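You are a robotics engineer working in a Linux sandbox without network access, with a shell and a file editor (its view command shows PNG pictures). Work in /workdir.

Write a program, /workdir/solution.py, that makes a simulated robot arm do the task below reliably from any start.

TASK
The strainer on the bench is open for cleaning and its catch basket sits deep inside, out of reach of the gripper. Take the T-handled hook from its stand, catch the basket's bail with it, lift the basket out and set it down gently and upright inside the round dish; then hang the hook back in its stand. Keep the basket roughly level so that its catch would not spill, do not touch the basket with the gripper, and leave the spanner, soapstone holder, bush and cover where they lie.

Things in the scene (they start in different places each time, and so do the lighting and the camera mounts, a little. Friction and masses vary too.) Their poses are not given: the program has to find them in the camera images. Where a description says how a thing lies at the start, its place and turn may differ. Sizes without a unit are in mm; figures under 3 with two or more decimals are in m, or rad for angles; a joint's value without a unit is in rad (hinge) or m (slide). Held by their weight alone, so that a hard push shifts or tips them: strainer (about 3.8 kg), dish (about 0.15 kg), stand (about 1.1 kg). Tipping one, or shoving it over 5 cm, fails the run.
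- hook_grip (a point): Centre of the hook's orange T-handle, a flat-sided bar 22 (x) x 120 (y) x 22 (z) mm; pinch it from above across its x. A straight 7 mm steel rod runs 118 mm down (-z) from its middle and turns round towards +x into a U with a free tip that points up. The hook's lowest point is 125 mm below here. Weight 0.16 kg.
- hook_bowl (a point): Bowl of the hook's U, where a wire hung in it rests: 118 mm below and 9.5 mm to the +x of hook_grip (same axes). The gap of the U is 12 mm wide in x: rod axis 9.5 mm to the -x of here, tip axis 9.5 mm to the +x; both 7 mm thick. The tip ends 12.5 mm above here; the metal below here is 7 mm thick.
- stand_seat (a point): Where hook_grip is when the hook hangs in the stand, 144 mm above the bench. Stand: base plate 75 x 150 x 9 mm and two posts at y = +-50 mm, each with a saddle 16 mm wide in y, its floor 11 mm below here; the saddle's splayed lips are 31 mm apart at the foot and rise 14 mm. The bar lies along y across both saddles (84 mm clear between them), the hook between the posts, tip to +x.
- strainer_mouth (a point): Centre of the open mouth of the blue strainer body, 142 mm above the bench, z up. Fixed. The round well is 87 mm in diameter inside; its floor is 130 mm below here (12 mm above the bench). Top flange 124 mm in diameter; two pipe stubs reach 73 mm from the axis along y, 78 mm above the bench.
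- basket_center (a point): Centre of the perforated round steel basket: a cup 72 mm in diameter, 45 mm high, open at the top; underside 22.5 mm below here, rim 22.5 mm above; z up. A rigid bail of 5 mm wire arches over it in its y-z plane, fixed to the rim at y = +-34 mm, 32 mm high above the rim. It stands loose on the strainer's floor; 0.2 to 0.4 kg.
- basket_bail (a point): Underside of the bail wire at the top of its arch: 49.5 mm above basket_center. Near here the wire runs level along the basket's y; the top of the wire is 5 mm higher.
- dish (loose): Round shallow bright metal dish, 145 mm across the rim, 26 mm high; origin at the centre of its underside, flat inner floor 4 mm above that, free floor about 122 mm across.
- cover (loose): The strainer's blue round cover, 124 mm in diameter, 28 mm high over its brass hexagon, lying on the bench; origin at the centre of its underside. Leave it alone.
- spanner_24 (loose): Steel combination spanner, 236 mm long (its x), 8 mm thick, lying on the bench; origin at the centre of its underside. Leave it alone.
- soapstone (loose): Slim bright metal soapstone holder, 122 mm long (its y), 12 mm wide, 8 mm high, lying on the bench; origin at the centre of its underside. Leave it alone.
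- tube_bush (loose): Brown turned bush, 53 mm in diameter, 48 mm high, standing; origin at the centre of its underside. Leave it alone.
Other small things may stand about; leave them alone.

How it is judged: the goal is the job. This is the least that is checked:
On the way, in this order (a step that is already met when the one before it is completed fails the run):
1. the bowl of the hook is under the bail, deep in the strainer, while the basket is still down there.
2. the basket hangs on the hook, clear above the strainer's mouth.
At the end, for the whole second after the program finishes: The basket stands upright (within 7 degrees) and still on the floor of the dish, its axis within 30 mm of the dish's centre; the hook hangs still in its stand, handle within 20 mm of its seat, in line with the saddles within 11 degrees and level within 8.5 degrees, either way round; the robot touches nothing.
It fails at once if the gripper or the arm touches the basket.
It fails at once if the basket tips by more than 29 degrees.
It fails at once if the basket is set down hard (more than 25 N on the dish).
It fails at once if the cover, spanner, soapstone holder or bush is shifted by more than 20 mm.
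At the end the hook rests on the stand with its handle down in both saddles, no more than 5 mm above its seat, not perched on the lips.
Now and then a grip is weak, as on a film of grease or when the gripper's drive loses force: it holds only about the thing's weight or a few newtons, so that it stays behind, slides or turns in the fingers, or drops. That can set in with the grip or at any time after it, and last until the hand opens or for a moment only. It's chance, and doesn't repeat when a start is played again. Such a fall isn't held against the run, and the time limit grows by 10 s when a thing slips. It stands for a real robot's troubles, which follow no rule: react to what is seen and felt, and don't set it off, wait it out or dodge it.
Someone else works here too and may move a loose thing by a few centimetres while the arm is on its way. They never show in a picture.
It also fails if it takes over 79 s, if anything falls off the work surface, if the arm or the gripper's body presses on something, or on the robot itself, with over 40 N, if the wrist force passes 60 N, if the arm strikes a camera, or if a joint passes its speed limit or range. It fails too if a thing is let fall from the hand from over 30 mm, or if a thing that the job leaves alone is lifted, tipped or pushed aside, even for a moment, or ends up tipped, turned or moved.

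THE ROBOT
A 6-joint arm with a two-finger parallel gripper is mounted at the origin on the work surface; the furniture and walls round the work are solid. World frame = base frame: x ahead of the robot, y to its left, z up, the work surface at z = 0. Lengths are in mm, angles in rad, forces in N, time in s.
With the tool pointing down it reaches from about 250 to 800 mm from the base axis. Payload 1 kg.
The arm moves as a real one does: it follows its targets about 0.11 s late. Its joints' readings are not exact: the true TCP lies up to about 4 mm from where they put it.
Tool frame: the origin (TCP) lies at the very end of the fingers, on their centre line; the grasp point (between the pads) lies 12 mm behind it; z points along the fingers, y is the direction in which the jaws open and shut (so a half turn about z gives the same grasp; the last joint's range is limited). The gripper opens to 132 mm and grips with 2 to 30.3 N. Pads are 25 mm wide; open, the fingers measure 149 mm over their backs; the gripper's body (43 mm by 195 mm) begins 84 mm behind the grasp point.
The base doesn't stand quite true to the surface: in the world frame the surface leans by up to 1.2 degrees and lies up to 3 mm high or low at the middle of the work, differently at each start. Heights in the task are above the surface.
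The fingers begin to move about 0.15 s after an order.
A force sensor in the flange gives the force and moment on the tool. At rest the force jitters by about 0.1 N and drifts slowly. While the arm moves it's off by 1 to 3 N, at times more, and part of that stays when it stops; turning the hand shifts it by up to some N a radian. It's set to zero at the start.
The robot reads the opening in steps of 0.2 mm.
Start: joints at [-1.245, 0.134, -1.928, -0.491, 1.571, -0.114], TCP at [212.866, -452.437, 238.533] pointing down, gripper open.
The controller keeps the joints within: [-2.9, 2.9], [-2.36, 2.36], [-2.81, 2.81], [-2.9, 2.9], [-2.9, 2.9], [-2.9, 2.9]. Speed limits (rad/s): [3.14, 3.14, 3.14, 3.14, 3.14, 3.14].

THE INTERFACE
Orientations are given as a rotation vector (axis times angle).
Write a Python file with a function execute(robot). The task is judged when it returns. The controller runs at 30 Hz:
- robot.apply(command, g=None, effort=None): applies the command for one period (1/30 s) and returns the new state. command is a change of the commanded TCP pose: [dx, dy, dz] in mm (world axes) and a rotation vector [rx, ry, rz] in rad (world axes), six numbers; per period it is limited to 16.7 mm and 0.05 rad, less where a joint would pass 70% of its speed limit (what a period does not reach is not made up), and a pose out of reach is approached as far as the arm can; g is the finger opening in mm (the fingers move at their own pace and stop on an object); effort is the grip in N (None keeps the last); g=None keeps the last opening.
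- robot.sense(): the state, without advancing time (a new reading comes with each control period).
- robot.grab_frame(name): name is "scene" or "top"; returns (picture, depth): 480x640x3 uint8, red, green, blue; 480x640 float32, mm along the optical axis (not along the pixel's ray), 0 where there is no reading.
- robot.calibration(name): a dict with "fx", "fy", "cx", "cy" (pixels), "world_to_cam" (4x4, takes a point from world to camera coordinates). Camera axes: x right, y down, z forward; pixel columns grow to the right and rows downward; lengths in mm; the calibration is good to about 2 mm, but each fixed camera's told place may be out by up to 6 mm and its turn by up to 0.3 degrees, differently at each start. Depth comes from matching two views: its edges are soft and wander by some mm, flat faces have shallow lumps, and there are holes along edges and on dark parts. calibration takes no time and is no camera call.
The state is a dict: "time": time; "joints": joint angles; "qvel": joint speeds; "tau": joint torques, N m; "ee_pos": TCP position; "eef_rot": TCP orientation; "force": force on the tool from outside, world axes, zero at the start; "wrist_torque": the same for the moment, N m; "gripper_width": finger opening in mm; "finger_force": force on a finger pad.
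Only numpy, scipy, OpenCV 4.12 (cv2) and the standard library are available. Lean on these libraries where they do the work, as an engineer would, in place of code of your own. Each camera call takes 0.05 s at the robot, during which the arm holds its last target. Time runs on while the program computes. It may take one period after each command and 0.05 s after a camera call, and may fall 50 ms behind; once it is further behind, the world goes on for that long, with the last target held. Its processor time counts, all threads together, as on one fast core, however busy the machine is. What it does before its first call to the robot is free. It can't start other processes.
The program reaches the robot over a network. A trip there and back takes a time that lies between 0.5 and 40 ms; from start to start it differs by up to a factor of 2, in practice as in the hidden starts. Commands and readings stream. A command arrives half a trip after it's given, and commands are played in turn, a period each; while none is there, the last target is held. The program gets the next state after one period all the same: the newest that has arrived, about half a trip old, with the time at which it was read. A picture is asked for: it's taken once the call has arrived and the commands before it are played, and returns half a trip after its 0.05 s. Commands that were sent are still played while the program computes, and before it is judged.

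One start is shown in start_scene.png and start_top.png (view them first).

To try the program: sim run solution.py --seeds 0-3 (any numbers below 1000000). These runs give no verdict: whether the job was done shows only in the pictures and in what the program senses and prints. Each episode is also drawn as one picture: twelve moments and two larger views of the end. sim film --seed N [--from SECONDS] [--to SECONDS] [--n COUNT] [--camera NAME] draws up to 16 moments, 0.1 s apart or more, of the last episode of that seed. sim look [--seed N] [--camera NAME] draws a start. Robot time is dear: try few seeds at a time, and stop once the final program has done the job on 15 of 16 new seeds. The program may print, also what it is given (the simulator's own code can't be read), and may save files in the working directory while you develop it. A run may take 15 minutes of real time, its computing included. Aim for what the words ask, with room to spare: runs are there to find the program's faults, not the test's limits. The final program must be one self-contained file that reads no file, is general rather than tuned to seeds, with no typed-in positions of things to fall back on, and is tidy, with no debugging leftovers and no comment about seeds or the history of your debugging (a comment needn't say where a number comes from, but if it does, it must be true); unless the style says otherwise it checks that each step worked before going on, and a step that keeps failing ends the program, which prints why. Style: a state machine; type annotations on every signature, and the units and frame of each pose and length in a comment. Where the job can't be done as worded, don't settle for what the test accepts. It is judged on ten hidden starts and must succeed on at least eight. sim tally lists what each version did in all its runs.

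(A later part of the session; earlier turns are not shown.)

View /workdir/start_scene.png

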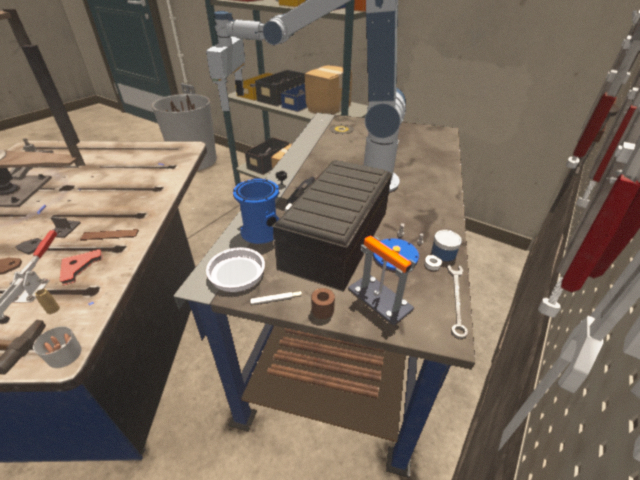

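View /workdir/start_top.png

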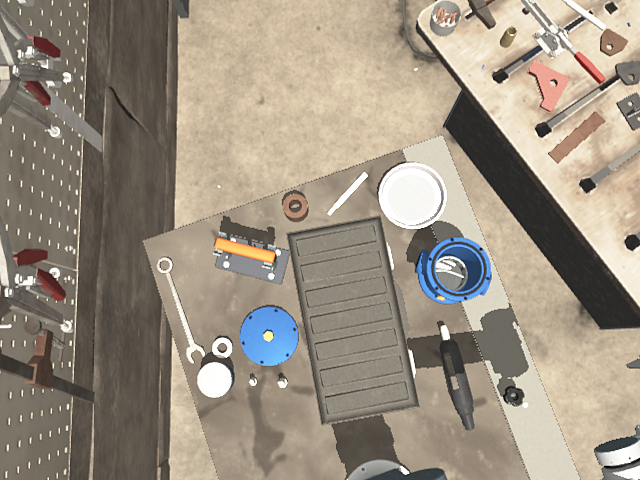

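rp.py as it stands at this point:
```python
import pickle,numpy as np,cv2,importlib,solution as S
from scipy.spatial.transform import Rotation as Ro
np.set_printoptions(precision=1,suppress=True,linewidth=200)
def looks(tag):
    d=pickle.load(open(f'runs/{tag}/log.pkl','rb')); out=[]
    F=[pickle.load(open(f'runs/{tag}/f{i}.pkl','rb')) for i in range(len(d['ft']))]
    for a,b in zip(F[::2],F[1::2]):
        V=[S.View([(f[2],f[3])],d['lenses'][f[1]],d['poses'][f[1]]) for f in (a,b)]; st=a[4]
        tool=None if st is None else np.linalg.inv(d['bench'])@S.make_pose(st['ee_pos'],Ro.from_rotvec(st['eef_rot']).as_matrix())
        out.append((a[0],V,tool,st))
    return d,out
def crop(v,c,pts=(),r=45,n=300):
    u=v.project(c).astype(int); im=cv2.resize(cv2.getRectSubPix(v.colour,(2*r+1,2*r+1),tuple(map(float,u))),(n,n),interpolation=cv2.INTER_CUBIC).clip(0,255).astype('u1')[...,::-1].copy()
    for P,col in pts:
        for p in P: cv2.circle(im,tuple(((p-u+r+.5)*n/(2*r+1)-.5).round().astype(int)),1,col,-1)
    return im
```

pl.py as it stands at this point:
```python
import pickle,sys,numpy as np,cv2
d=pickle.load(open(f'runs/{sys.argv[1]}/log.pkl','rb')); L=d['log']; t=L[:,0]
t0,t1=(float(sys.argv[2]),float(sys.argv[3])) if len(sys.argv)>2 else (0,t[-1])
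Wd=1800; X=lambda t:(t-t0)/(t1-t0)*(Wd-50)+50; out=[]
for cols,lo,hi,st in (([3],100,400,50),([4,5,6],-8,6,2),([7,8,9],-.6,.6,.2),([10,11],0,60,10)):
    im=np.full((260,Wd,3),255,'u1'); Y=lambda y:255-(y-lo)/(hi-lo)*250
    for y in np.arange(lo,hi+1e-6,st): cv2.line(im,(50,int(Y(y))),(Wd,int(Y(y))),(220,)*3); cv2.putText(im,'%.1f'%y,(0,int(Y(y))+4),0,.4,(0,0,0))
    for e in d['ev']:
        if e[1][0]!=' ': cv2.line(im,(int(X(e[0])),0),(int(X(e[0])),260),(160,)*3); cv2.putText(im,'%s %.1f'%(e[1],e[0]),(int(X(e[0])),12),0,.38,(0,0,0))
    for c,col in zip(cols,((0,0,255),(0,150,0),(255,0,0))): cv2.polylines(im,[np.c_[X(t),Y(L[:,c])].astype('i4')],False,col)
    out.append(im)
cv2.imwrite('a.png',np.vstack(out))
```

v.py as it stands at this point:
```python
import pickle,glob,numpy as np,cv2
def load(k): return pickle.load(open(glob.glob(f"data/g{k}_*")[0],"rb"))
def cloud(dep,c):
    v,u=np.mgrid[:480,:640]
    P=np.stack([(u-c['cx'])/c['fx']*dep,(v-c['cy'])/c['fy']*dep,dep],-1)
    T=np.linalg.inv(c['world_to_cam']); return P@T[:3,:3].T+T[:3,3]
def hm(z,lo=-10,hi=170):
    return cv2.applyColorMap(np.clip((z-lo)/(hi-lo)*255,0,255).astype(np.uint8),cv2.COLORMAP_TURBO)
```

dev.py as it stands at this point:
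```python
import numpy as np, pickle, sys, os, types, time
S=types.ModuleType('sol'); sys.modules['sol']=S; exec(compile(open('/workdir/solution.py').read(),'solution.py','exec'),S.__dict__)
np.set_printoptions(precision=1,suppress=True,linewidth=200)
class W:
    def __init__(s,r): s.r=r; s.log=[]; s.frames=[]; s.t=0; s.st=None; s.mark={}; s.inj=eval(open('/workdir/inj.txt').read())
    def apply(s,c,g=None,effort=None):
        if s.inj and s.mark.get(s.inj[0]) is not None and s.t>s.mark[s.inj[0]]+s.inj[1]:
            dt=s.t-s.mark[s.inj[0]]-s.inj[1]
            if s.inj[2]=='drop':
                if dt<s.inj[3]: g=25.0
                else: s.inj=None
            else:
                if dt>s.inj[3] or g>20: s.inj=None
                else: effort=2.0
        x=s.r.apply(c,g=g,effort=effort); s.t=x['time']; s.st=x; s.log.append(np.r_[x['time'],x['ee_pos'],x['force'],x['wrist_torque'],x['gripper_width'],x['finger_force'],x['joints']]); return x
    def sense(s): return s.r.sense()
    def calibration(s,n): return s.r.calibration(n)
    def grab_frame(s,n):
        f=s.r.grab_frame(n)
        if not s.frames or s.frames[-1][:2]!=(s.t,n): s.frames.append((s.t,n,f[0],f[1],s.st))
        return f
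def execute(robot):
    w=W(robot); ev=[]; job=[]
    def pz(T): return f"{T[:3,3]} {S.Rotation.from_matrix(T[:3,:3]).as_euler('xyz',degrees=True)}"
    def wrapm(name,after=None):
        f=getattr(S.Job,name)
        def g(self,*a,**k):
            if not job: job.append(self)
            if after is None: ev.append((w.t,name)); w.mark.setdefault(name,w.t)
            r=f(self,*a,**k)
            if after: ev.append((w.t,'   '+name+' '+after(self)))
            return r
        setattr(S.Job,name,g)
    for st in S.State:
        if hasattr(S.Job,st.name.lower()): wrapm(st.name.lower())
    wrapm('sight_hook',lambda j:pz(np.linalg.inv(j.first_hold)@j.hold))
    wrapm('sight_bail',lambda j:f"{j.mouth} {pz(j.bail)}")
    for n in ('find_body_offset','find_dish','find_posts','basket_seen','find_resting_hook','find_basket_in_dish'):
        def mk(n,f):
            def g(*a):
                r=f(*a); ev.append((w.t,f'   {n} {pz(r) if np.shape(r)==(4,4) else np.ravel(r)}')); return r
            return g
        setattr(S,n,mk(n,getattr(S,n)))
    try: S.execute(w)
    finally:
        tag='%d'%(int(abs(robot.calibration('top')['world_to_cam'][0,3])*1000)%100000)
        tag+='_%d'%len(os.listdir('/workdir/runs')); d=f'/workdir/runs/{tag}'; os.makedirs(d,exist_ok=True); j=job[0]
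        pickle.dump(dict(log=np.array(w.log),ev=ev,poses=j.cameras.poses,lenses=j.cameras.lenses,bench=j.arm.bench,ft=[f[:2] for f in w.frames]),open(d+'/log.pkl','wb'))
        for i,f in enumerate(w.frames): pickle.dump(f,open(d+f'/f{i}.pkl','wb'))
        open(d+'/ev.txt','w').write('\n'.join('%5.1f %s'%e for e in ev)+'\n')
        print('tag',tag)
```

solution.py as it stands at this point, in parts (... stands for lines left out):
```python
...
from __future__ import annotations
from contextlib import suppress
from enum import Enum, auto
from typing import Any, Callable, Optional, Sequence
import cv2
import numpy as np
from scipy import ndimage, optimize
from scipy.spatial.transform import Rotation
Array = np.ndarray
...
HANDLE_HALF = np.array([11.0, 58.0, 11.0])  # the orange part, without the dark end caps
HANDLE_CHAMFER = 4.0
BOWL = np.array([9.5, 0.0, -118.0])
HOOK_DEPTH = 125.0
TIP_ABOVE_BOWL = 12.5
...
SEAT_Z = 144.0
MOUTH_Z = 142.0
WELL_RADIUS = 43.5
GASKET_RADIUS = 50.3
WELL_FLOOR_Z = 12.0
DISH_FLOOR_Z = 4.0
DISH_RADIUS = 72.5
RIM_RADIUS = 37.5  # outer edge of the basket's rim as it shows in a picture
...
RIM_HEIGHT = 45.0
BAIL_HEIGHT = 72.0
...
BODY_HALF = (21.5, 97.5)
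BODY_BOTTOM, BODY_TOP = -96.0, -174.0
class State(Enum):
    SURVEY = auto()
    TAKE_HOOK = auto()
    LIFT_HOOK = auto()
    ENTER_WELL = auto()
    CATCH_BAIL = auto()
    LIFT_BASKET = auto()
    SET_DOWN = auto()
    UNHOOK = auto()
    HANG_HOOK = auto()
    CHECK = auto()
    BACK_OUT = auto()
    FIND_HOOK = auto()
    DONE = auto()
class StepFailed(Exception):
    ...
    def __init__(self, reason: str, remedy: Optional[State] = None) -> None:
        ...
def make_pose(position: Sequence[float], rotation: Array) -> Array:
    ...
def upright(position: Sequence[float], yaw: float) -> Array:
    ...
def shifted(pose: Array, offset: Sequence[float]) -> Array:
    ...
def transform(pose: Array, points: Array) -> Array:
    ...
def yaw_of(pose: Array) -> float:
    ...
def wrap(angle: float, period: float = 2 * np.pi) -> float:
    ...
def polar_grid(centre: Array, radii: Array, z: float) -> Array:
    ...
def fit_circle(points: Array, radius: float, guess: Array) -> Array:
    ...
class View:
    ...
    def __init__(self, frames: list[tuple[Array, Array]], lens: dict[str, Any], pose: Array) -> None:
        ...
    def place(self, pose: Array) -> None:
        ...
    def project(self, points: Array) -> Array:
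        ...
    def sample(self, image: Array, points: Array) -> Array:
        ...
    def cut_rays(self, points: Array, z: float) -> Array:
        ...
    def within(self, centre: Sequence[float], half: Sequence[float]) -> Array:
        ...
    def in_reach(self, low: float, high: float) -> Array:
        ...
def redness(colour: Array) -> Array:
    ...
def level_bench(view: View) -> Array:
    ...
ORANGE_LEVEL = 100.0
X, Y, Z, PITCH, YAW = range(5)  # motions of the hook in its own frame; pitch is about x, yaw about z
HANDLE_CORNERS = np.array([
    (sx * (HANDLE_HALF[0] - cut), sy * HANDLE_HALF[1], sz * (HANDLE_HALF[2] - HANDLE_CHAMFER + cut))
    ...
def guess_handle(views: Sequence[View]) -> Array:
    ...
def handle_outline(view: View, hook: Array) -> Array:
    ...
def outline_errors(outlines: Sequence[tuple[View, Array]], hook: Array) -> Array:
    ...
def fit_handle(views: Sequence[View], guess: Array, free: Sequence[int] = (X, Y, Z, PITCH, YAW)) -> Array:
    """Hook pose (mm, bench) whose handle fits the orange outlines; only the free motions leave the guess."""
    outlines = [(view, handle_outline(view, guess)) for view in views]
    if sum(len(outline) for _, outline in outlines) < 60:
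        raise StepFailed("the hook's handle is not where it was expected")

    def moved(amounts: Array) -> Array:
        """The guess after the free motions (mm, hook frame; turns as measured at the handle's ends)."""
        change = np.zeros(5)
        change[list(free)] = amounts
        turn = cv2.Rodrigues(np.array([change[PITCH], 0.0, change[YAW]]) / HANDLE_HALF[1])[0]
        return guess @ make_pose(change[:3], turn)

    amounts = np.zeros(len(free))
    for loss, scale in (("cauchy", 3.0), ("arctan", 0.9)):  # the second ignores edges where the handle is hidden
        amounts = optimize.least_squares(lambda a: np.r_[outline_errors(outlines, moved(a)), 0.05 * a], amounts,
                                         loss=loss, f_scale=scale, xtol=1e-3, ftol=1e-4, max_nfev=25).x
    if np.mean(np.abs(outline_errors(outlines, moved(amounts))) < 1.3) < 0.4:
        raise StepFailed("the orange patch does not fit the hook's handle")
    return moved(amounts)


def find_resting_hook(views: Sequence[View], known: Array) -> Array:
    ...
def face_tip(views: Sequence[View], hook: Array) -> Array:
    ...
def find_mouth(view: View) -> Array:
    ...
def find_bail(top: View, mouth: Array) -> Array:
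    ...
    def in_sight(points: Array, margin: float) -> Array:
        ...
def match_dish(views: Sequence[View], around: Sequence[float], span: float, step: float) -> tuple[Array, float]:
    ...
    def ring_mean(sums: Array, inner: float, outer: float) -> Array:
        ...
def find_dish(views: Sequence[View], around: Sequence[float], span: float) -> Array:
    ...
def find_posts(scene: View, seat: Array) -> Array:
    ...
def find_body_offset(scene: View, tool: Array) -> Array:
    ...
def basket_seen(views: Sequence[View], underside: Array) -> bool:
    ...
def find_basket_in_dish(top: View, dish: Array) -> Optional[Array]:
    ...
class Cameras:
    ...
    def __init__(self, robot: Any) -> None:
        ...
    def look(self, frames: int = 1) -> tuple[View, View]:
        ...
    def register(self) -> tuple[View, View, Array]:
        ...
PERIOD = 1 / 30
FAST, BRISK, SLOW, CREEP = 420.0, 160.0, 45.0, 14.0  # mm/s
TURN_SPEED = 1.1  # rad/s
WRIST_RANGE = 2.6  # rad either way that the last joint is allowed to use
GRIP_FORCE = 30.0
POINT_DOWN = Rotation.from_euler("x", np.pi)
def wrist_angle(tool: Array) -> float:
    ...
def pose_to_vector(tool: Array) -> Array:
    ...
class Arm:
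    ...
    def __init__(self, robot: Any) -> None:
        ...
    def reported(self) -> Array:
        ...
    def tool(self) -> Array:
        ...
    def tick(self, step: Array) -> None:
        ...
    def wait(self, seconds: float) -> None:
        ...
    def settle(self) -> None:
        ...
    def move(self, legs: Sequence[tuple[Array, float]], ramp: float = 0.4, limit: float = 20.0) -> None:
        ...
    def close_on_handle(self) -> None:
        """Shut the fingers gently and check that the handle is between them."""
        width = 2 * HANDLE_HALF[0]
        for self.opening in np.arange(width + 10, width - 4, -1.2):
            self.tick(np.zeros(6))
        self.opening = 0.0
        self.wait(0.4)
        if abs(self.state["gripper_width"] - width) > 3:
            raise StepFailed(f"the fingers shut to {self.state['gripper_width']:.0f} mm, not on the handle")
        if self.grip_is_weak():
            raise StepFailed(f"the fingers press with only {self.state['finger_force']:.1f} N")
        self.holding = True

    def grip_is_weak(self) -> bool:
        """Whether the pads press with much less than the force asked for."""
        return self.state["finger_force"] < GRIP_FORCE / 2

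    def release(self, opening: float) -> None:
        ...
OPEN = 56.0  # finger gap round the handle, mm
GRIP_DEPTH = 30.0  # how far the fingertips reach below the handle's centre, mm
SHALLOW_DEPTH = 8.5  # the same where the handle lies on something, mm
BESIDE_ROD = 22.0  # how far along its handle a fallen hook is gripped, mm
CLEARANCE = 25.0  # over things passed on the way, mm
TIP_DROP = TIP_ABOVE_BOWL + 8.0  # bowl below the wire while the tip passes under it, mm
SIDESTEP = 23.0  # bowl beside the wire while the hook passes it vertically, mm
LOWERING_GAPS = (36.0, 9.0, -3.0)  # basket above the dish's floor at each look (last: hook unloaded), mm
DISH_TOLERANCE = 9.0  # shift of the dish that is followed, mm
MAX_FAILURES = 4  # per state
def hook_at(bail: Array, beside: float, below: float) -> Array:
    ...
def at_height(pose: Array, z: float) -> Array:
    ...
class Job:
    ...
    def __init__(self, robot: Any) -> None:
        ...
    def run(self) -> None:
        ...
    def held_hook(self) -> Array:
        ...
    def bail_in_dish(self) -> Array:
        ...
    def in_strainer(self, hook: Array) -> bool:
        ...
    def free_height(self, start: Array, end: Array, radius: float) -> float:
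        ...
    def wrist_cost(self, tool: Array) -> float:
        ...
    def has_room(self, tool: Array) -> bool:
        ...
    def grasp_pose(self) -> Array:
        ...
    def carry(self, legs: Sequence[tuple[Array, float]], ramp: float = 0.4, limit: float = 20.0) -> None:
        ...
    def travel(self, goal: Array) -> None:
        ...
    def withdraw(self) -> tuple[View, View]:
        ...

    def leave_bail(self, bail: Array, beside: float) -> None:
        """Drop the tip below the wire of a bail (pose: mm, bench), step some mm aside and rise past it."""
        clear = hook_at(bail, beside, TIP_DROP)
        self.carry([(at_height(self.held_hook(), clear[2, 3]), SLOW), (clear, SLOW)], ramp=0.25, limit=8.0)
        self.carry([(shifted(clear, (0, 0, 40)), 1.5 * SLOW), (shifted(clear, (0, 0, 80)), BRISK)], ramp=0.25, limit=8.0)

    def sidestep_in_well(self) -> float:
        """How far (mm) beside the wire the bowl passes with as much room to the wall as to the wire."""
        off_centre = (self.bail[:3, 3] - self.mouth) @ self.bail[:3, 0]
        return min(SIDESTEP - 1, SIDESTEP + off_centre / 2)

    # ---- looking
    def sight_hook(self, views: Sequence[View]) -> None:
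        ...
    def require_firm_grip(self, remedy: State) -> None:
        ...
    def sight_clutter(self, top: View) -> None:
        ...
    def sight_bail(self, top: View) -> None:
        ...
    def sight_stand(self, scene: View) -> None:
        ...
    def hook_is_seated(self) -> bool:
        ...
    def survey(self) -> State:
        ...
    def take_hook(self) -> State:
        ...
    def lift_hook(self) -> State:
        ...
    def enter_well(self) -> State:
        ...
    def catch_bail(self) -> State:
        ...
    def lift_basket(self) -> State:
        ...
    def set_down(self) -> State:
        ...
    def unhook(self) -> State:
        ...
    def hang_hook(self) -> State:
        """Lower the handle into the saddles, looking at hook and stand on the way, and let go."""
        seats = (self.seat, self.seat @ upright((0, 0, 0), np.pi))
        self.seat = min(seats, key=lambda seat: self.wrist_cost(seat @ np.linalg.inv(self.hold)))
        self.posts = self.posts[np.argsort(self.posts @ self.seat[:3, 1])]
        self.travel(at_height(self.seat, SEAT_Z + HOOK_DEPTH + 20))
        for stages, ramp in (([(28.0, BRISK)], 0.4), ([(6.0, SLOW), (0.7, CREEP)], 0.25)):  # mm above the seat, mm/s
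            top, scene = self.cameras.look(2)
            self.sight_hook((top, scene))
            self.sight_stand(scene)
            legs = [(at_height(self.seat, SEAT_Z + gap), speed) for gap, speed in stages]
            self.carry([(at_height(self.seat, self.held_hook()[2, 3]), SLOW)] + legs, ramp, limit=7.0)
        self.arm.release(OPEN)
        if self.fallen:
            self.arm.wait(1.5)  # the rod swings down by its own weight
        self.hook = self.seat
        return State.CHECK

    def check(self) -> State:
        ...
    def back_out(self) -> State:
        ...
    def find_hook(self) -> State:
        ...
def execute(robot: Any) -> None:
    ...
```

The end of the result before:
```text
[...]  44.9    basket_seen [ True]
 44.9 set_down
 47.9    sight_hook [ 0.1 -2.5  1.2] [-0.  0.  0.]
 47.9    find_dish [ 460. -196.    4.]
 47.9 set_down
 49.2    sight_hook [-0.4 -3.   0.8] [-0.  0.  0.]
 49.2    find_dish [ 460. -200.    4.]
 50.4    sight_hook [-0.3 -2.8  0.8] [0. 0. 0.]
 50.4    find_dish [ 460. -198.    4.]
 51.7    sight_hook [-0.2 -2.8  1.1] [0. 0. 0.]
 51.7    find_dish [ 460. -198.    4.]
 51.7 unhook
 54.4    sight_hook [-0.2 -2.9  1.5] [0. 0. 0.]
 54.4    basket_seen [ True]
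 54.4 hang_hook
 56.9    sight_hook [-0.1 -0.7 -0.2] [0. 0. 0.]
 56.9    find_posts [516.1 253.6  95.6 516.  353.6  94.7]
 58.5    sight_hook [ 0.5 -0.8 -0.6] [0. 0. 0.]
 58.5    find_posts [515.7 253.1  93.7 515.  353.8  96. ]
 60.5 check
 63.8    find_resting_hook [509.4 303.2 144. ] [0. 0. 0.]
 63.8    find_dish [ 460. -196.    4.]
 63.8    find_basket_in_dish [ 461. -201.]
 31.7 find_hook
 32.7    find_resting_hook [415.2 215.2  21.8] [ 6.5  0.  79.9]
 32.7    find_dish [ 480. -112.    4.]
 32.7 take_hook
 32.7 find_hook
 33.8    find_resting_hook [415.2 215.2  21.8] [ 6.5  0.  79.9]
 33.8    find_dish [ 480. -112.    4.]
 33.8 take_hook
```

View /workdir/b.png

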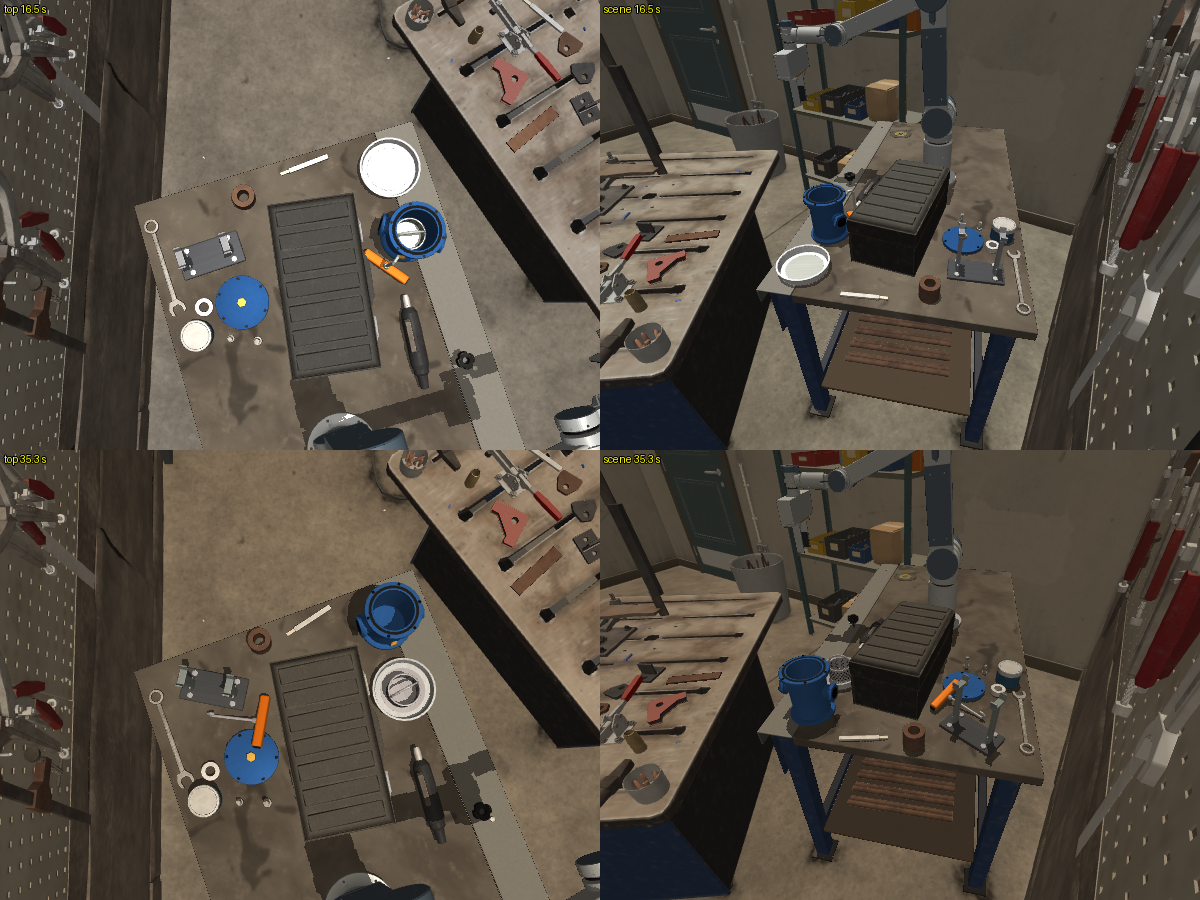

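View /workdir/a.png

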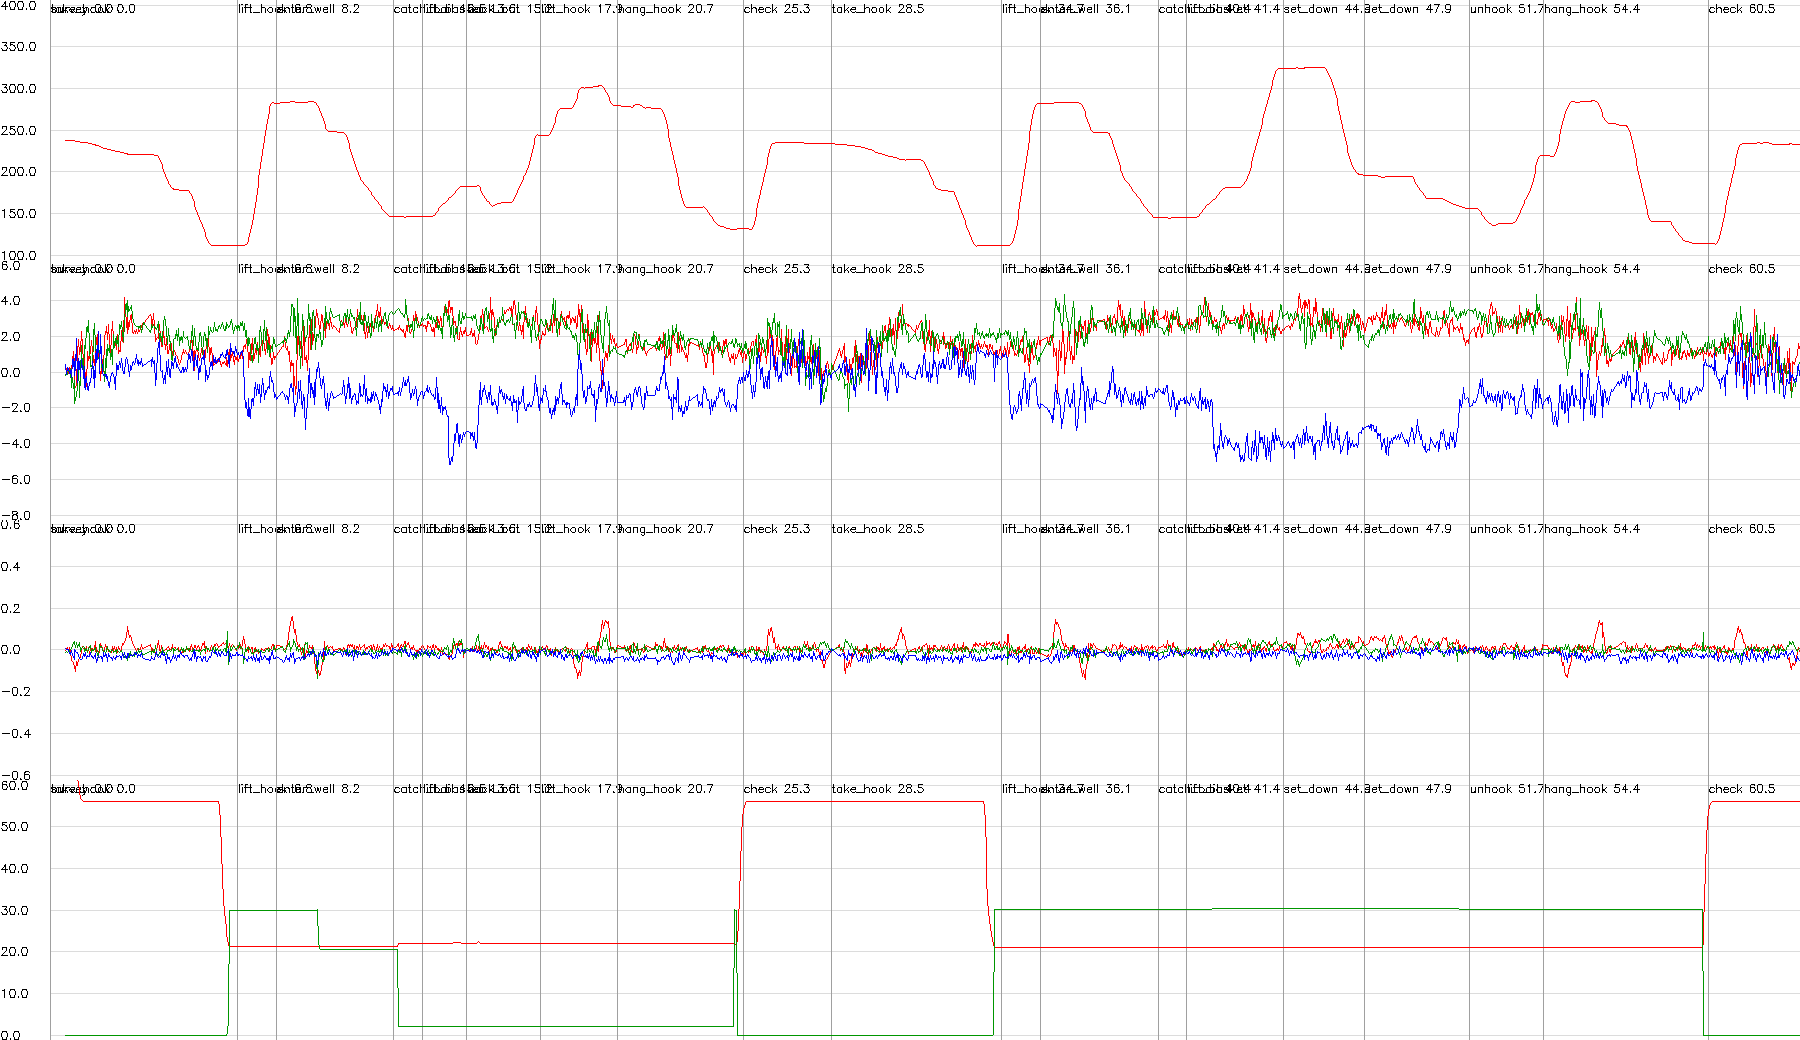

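```bash
cd /workdir; cat > t9.py <<'E'
from rp import *
import glob,os
for f in sorted(glob.glob('runs/*/log.pkl'),key=os.path.getmtime):
    L=pickle.load(open(f,'rb'))['log']
    if len(L)==0: continue
    m=(L[:,10]<23.5)&(L[:,10]>19)&(L[:,11]<27); m&=np.roll(L[:,10],4)<23.5; m&=np.roll(L[:,10],-3)<23.5
    i=np.where(m)[0]
    if len(i): print(f,L[i[0],0],len(i),L[i[0]-2:i[0]+8,11],L[i[0]-2:i[0]+8,10])
d,Ls=looks('1917_13'); V=Ls[-1][1]; g=S.guess_handle(V); print(g)
for v in V:
    m=(S.redness(v.colour)>115)&v.in_reach(0,420); l,n=S.ndimage.label(m); 
    for k in range(1,n+1):
        if (l==k).sum()>40: print((l==k).sum(),np.percentile(v.points[l==k],[5,50,95],axis=0).ravel())
h=S.fit_handle(V,g); print(h)
E
python3 t9.py
```

```text
runs/26747/log.pkl 5.9667 16 [29.2 29.2 22.4 11.   9.3  8.9  8.8  8.8  8.8  8.8] [22.  22.  21.8 22.  22.  22.  22.  22.  22.  22. ]
runs/2294_7/log.pkl 25.325 2 [29.9 29.9 20.4 15.4 30.  30.  30.  30.  30.  30. ] [21.8 21.8 21.8 21.8 21.8 21.8 21.8 21.8 21.8 21.8]
runs/38223_14/log.pkl 9.7917 423 [30.  30.  22.4 20.9 20.5 20.4 20.4 20.4 20.4 20.4] [21.2 21.2 21.2 21.2 21.2 21.2 21.2 21.2 21.2 21.2]
[[ -0.8  -0.6  -0.  412.5]
 [  0.6  -0.8  -0.  -90.2]
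 [  0.   -0.    1.   13.3]
 [  0.    0.    0.    1. ]]
506 [ 381.9 -134.2    4.3  409.8  -90.1   19.3  445.6  -46.8   32.1]
[[ -0.8  -0.5  -0.1 415.3]
 [  0.5  -0.8  -0.1 -91.5]
 [ -0.   -0.1   1.   -6.7]
 [  0.    0.    0.    1. ]]
```

```bash
cd /workdir; python3 - <<'E'
s=open('solution.py').read()
def rep(a,b):
    global s
    assert s.count(a)==1,(s.count(a),a); s=s.replace(a,b)
rep('''        raise StepFailed("the hook's handle is not where it was expected")
''','''        raise StepFailed("the hook's handle is not where it was expected")
    if sum(len(outline) >= 20 for _, outline in outlines) < 2:  # one outline alone does not tell the height
        free = [motion for motion in free if motion not in (Z, PITCH)]
''')
rep('''        self.hook = self.seat
        return State.CHECK
''','''        self.hook = self.seat
        return State.CHECK if self.delivered or self.fallen else State.TAKE_HOOK
''')
open('solution.py','w').write(s)
E
echo "('enter_well',0.6,'drop',0.4)" > inj.txt; sim run dev.py --seeds 9
echo "('enter_well',0.72,'drop',0.4)" > inj.txt; sim run dev.py --seeds 12
```

```text
seed 9: ran (16.57 s, 0.44 s of it while the program computed)
  peaks (forces smoothed over 0.04 s; joint_speed as a share of its limit): {'wrist_N': 2.5, 'joint_speed': 0.54}
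  printed:
    9.7 s, ENTER_WELL: the hook slipped out of the fingers.
    12.2 s, FIND_HOOK: the hook's handle is not in view.
    13.2 s, FIND_HOOK: the hook's handle is not in view.
    14.1 s, FIND_HOOK: the hook's handle is not in view.
    15.1 s, FIND_HOOK: the hook's handle is not in view.
    Giving up: FIND_HOOK failed 4 times.
    tag 31921_16
seed 9 drawn, picture: /workdir/pics/film_25_9.png
1 run
seed 12: ran (52.83 s, 0.34 s of it while the program computed)
  peaks (forces smoothed over 0.04 s; joint_speed as a share of its limit): {'wrist_N': 2.43, 'joint_speed': 0.44}
  printed:
    9.9 s, ENTER_WELL: the hook slipped out of the fingers.
    18.7 s, TAKE_HOOK: the fingers shut to 25 mm, not on the handle.
    29.6 s, TAKE_HOOK: the fingers shut to 25 mm, not on the handle.
    40.5 s, TAKE_HOOK: the fingers shut to 25 mm, not on the handle.
    51.5 s, TAKE_HOOK: the fingers shut to 25 mm, not on the handle.
    Giving up: TAKE_HOOK failed 4 times.
    tag 1917_17
seed 12 drawn, picture: /workdir/pics/film_26_12.png
1 run
```

```bash
cd /workdir; sed -n 10,32p runs/1917_17/ev.txt; python3 - <<'E'
import cv2,numpy as np
cv2.imwrite('b.png',np.vstack([cv2.imread(f'pics/film_{k}.png')[675:] for k in ('25_9','26_12')]))
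E
sim film --seed 12 --from 16.5 --to 19.5 --n 6
```

View /workdir/b.png

```text
  8.6    sight_bail [ 486.2 -136.4  142. ] [ 487.6 -136.3   84. ] [ 0.  0. 12.]
  8.6 enter_well
  9.9 find_hook
 12.2    find_resting_hook [352.3 272.3  32.9] [ -9.   -0.1 -39. ]
 12.2    find_dish [648. -96.   4.]
 12.2    find_basket_in_dish [None]
 12.2 take_hook
 15.1    find_body_offset [-0.2  0.8 -0. ]
 15.1    find_resting_hook [352.3 272.3  32.9] [ -9.   -0.1 -39. ]
 18.7 find_hook
 23.1    find_resting_hook [352.3 272.3  32.9] [ -9.   -0.1 -39. ]
 23.1    find_dish [648. -98.   4.]
 23.1    find_basket_in_dish [None]
 23.1 take_hook
 26.0    find_body_offset [ 0.2 -0.3 -0.1]
 26.0    find_resting_hook [353.1 271.   32.6] [ -8.5   0.4 -38.1]
 29.6 find_hook
 34.0    find_resting_hook [353.1 271.   32.6] [ -8.5   0.4 -38.1]
 34.0    find_dish [648. -98.   4.]
 34.0    find_basket_in_dish [None]
 34.0 take_hook
 36.9    find_body_offset [ 0.2 -0.1  0. ]
 36.9    find_resting_hook [353.1 271.   32.6] [ -8.5   0.4 -38.1]
picture: /workdir/pics/part_0_12.png
```

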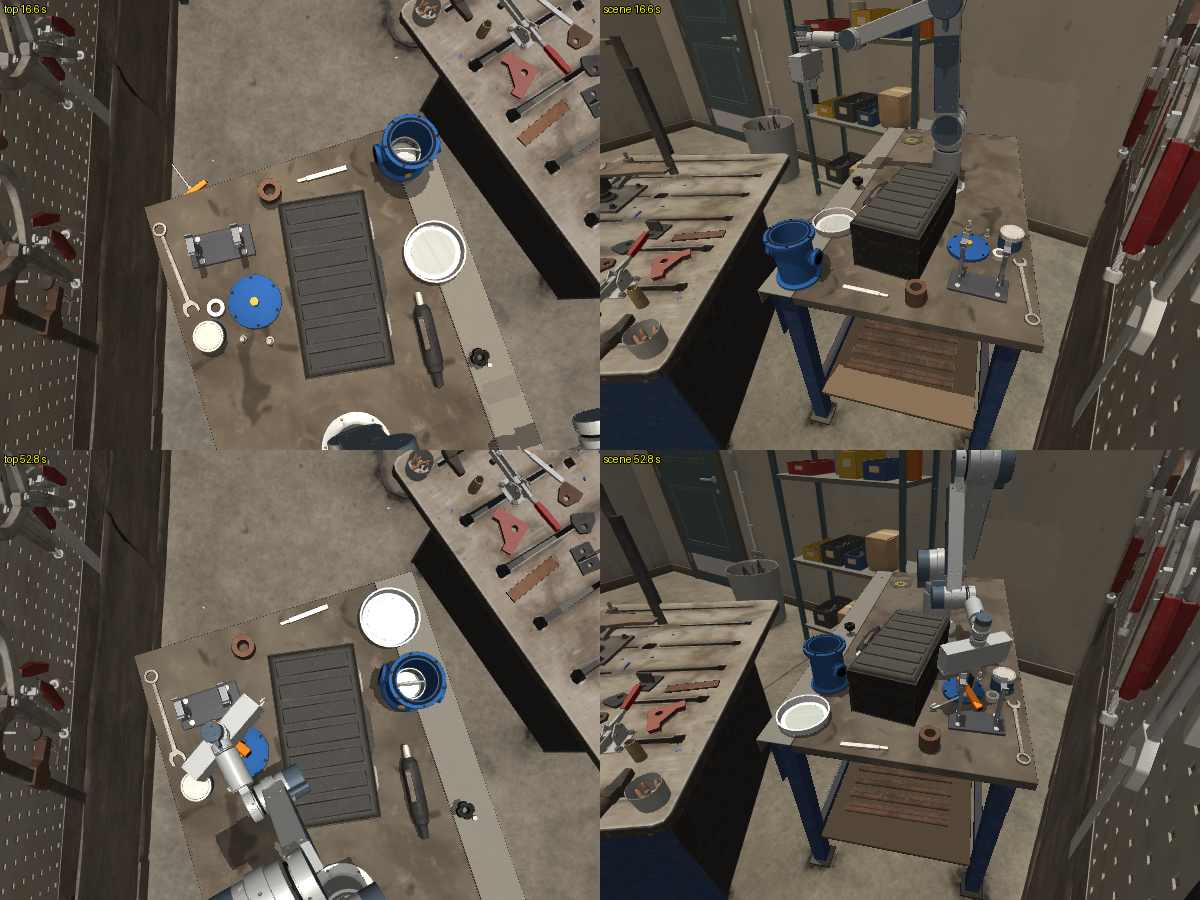

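```bash
cd /workdir; python3 - <<'E'
s=open('solution.py').read()
def rep(a,b):
    global s
    assert s.count(a)==1,(s.count(a),a); s=s.replace(a,b)
rep('''        if abs(self.state["gripper_width"] - width) > 3:''','''        if not width - 3 < self.state["gripper_width"] < width * np.sqrt(2):  # up to corner to corner''')
rep('''        """Whether the pads press with much less than the force asked for."""
        return self.state["finger_force"] < GRIP_FORCE / 2
''','''        """Whether the pads press with much less than the force asked for."""
        return self.state["finger_force"] < GRIP_FORCE / 2
''')
rep('''        for stages, ramp in (([(28.0, BRISK)], 0.4), ([(6.0, SLOW), (0.7, CREEP)], 0.25)):  # mm above the seat, mm/s
            top, scene = self.cameras.look(2)
            self.sight_hook((top, scene))
            self.sight_stand(scene)
            legs = [(at_height(self.seat, SEAT_Z + gap), speed) for gap, speed in stages]
            self.carry([(at_height(self.seat, self.held_hook()[2, 3]), SLOW)] + legs, ramp, limit=7.0)
''','''        self.lower_to_seat([(28.0, BRISK)])
        self.lower_to_seat([(7.0, SLOW), (4.0 if self.fallen else 0.7, CREEP)])
''')
rep('''    def sidestep_in_well(''','''    def lower_to_seat(self, stages: Sequence[tuple[float, float]]) -> None:
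        """Look at hook and stand, line them up and descend by stages (mm above the seat; mm/s)."""
        top, scene = self.cameras.look(2)
        self.sight_hook((top, scene))
        self.sight_stand(scene)
        legs = [(at_height(self.seat, SEAT_Z + gap), speed) for gap, speed in stages]
        self.carry([(at_height(self.seat, self.held_hook()[2, 3]), SLOW)] + legs, ramp=0.35, limit=7.0)

    def sidestep_in_well(''')
open('solution.py','w').write(s)
E
echo "('enter_well',0.72,'drop',0.4)" > inj.txt; sim run dev.py --seeds 12
```

```text
seed 12: ran (65.22 s, 0.32 s of it while the program computed)
  peaks (forces smoothed over 0.04 s; joint_speed as a share of its limit): {'wrist_N': 5.59, 'joint_speed': 0.55}
  printed:
    9.8 s, ENTER_WELL: the hook slipped out of the fingers.
    63.6 s: the basket is in the dish and the hook in its stand.
    tag 1917_18
seed 12 drawn, picture: /workdir/pics/film_27_12.png
1 run
```

```bash
cd /workdir; sed -n 10,40p runs/1917_18/ev.txt; python3 pl.py 1917_18; sim film --seed 12 --from 17 --to 29 --n 16
```

View /workdir/pics/film_27_12.png

```text
  8.4    sight_bail [ 486.2 -136.4  142. ] [ 487.4 -136.4   84. ] [ 0.  0. 10.]
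  8.4 enter_well
  9.8 find_hook
 12.0    find_resting_hook [432.8 203.1 158.9] [-14.3   0.1  12.9]
 12.0    find_dish [648. -98.   4.]
 12.0    find_basket_in_dish [None]
 12.0 take_hook
 14.6    find_body_offset [-1.1 -0.4  1. ]
 14.6    find_resting_hook [432.8 203.1 158.9] [-14.3   0.1  12.9]
 18.0 lift_hook
 19.6 hang_hook
 20.8    sight_hook [ 1.9 -1.1 -0.5] [-0.  0. -0.]
 20.8    find_posts [453.1 277.9  91.3 420.3 371.3  93.6]
 22.4    sight_hook [ 2.7 -1.2 -0.4] [-0.  0. -0.]
 22.4    find_posts [453.  277.5  94.6 419.6 371.4  96.9]
 25.7 check
 28.9    find_resting_hook [430.2 323.7 144. ] [ 0.   0.  19.9]
 28.9 take_hook
 31.7    find_body_offset [ 0.8  0.6 -0.7]
 31.7    find_resting_hook [430.2 323.7 144. ] [ 0.   0.  19.9]
 35.2 lift_hook
 36.9    sight_hook [ 0.3 -0.   0.9] [-0.  0. -0.]
 36.9    sight_bail [ 486.2 -136.4  142. ] [ 487.5 -136.3   84. ] [0. 0. 8.]
 36.9 enter_well
 39.2    sight_hook [-1.9 -3.2 -0.3] [-0.  0. -0.]
 41.4 catch_bail
 41.4    sight_hook [-1.7 -2.2  0.4] [-0.  0. -0.]
 42.4 lift_basket
 44.0    sight_hook [-1.3 -2.7  1.1] [ 0.  0. -0.]
 45.9    sight_hook [-2.5 -3.5  0.1] [ 0.  0. -0.]
 45.9    basket_seen [ True]
picture: /workdir/pics/part_1_12.png
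```

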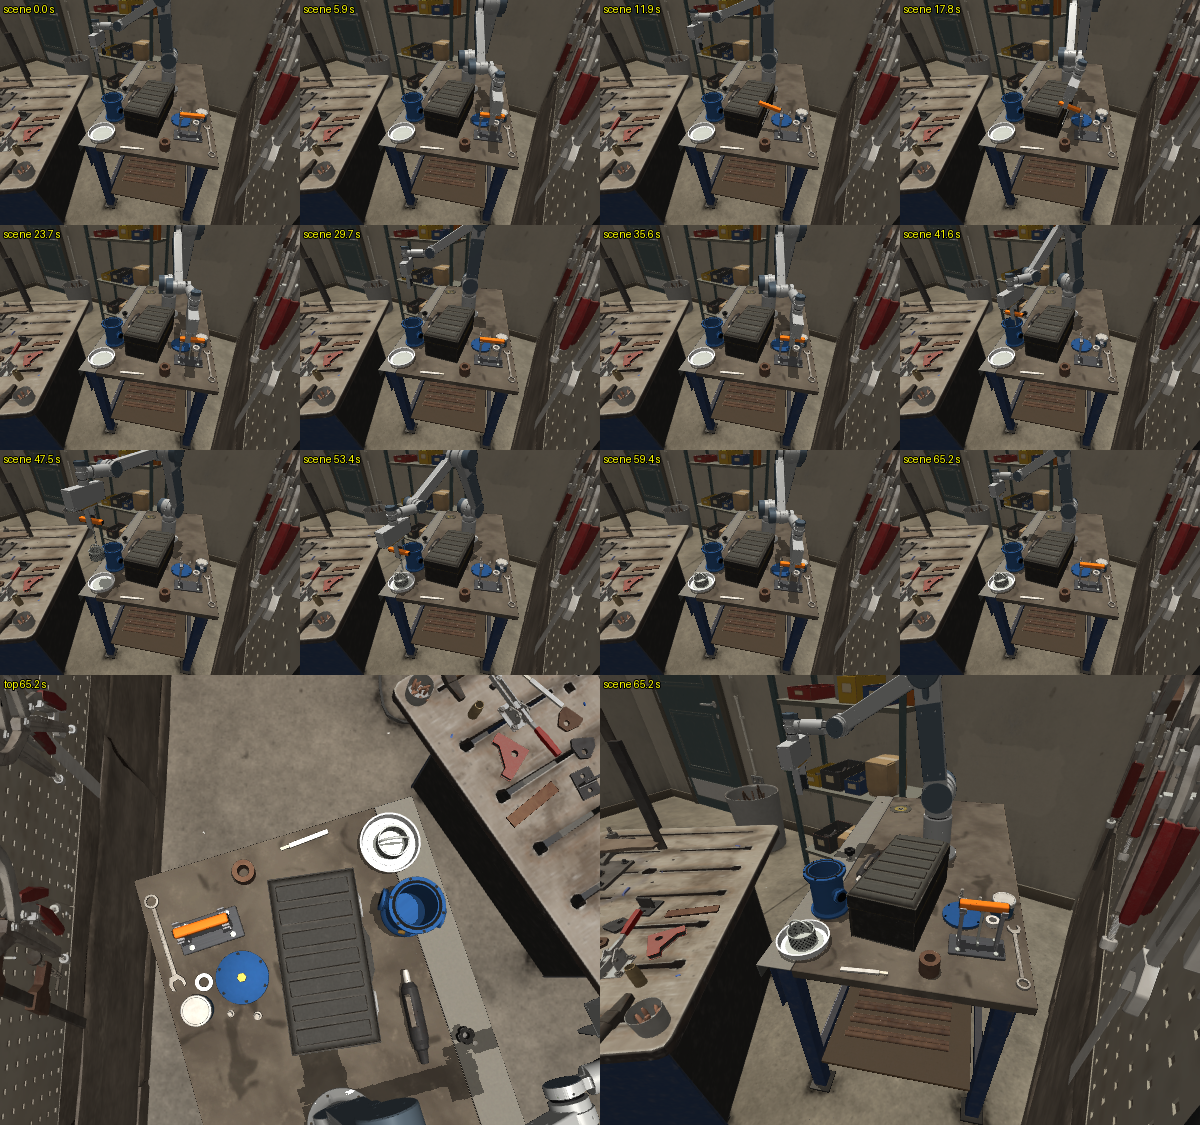

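```bash
cd /workdir; echo None > inj.txt; python3 - <<'E'
s=open('dev.py').read()
s=s.replace("    for st in S.State:","""    orig=S.Job.enter_well; once=[]
    def staged(self):
        if once: return orig(self)
        once.append(1)
        mid=(self.seat[:3,3]+self.mouth)/2; c=self.clutter; c=c[(c[:,2]>155)&(np.abs(c[:,1]-100)<130)&(c[:,0]>200)]
        p=np.median(c,0); goal=S.upright((p[0]+MODE[0],p[1],p[2]+128),S.yaw_of(self.seat)+MODE[1])
        self.travel(goal); self.arm.release(60); self.hook=goal; self.arm.wait(1.0)
        raise S.StepFailed('staged topple',S.State.FIND_HOOK)
    S.Job.enter_well=staged
    for st in S.State:""").replace("class W:","MODE=(0,0.0)\nclass W:")
open('dev2.py','w').write(s)
E
sim run dev2.py --seeds 15
cat > rev.py <<'E'
import numpy as np, pickle, sys, types
S=types.ModuleType('sol'); sys.modules['sol']=S; exec(open('/workdir/solution.py').read(),S.__dict__)
def execute(robot):
    j=S.Job(robot); j.survey(); j.take_hook(); j.lift_hook()
    j.seat=j.seat@S.upright((0,0,0),np.pi); j.posts=j.posts[::-1]
    j.travel(S.at_height(j.seat,290)); j.lower_to_seat([(28,160)]); j.lower_to_seat([(7,45),(.7,14)]); j.arm.release(56); j.withdraw()
    d={}
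    for n in ("scene","top"): d[n]=[robot.grab_frame(n) for _ in range(4)]; d[n+"_cal"]=robot.calibration(n)
    pickle.dump(d,open('data/g%d_rev.pkl'%(100+int(abs(d['top_cal']['world_to_cam'][0,3])*1000)%800),'wb'))
E
sim run rev.py --seeds 1,2; ls data
```

```text
seed 15: ran (67.54 s, 0.38 s of it while the program computed)
  peaks (forces smoothed over 0.04 s; joint_speed as a share of its limit): {'wrist_N': 5.26, 'joint_speed': 0.54}
  printed:
    11.5 s, ENTER_WELL: staged topple.
    66.0 s: the basket is in the dish and the hook in its stand.
    tag 31602_19
seed 15 drawn, picture: /workdir/pics/film_28_15.png
1 run
seed 1: ran (20.97 s, 0.24 s of it while the program computed)
  peaks (forces smoothed over 0.04 s; joint_speed as a share of its limit): {'wrist_N': 2.42, 'joint_speed': 0.51}
seed 2: ran (21.93 s, 0.21 s of it while the program computed)
  peaks (forces smoothed over 0.04 s; joint_speed as a share of its limit): {'wrist_N': 2.36, 'joint_speed': 0.38}
seed 1 drawn, picture: /workdir/pics/film_30_1.png
seed 2 drawn, picture: /workdir/pics/film_30_2.png
2 run
g0_50045.pkl
g103_rev.pkl
g1_16227.pkl
g2_85415.pkl
g3_39556.pkl
g4_25933.pkl
g5_7137.pkl
g842_rev.pkl
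hand0.pkl
hand1.pkl
hand2.pkl
hand3.pkl
hand4.pkl
hand5.pkl
hand6.pkl
hand7.pkl
```

```bash
cd /workdir; sed -n 10,30p runs/31602_19/ev.txt; sim film --seed 15 --from 18 --to 29 --n 12; cat > t10.py <<'E'
from rp import *
from v import load
import glob
class R:
    def __init__(s,d): s.d=d; s.i=0
    def calibration(s,n): return s.d[n+'_cal']
    def grab_frame(s,n): s.i+=1; return s.d[n][s.i%len(s.d[n])]
D=[(k,load(k)) for k in (103,842,0,1,2,3,4,5)]
for t in ('98753','2294_7','22614_8','31921_9','12834_11','17108_12','1917_13','38223_14','37048_15','31602_19'):
    d=pickle.load(open(f'runs/{t}/log.pkl','rb')); F=[pickle.load(open(f'runs/{t}/f{i}.pkl','rb')) for i in range(2)]
    D.append((t,{'top':[F[0][2:4]],'scene':[F[1][2:4]],'top_cal':d['lenses']['top'],'scene_cal':d['lenses']['scene']}))
ims=[]
for k,d in D:
    t,sc,b=S.Cameras(R(d)).register(); h=S.find_resting_hook((t,sc),np.eye(4)); im=np.full((330,300,3),255,'u1'); o=[]
    for v,col in ((t,(255,0,0)),(sc,(0,0,255))):
        P=S.transform(np.linalg.inv(h),v.points[v.within(S.transform(h,S.BOWL),(60,60,60))]); P=P[abs(P[:,1])<10]
        for x,y,z in P: cv2.circle(im,(int(150+3*x),int(-4*(z+60))),2,col,-1)
        x,y,z=P.T; lev=(z>-125)&(z<-102.5); o.append([int(np.sum(lev&(abs(x-s*19)<9))) for s in (1,-1)])
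    for x,z in((0,-118),(19,-105.5),(-19,-105.5),(9.5,-125),(0,-70)): cv2.circle(im,(int(150+3*x),int(-4*(z+60))),5,(0,160,0),1)
    cv2.putText(im,str(k),(5,15),0,.5,0); ims.append(im); print(k,np.degrees(S.yaw_of(h)).round(),o)
cv2.imwrite('a.png',np.vstack([np.hstack(ims[i:i+6]) for i in (0,6,12)]))
E
python3 t10.py
```

View /workdir/a.png

```text
  8.4    sight_bail [ 471.4 -143.   142. ] [ 474.6 -141.8   84. ] [  0.   0. -14.]
  8.4 enter_well
 11.5 find_hook
 13.7    find_resting_hook [ 362.8 -164.9   12.6] [ -0.7  -0.  -44.3]
 13.7    find_dish [638. -98.   4.]
 13.7    find_basket_in_dish [None]
 13.7 take_hook
 15.5    find_body_offset [-2.4 -0.7 -3. ]
 15.5    find_resting_hook [ 362.8 -164.9   12.6] [ -0.7  -0.  -44.3]
 19.4 lift_hook
 21.6 hang_hook
 23.8    sight_hook [ 0.6  1.1 -0.4] [0. 0. 0.]
 23.8    find_posts [488.9 272.9  93.8 497.9 372.2  93. ]
 25.3    sight_hook [2.  1.1 0.6] [0. 0. 0.]
 25.3    find_posts [488.8 273.1  96.5 498.1 372.1  91.9]
 28.6 check
 31.9    find_resting_hook [485.2 319.5 144. ] [ 0.   0.  -5.1]
 31.9 take_hook
 34.7    find_body_offset [2.2 1.3 3.4]
 34.7    find_resting_hook [485.2 319.5 144. ] [  0.    0.  174.9]
 38.0 lift_hook
picture: /workdir/pics/part_2_15.png
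103 21.0 [[0, 25], [0, 9]]
842 -17.0 [[11, 14], [0, 24]]
0 17.0 [[6, 0], [10, 4]]
1 -17.0 [[9, 9], [17, 1]]
2 21.0 [[0, 0], [17, 7]]
3 17.0 [[0, 0], [16, 10]]
4 15.0 [[4, 0], [10, 2]]
5 -15.0 [[7, 0], [18, 5]]
98753 -21.0 [[6, 0], [15, 5]]
2294_7 23.0 [[0, 1], [14, 3]]
22614_8 -12.0 [[4, 0], [18, 3]]
31921_9 14.0 [[0, 0], [11, 3]]
12834_11 -16.0 [[7, 1], [21, 5]]
17108_12 8.0 [[0, 0], [16, 7]]
1917_13 20.0 [[3, 0], [13, 7]]
38223_14 1.0 [[0, 0], [15, 9]]
37048_15 -12.0 [[9, 0], [20, 1]]
31602_19 -5.0 [[0, 0], [14, 4]]
```

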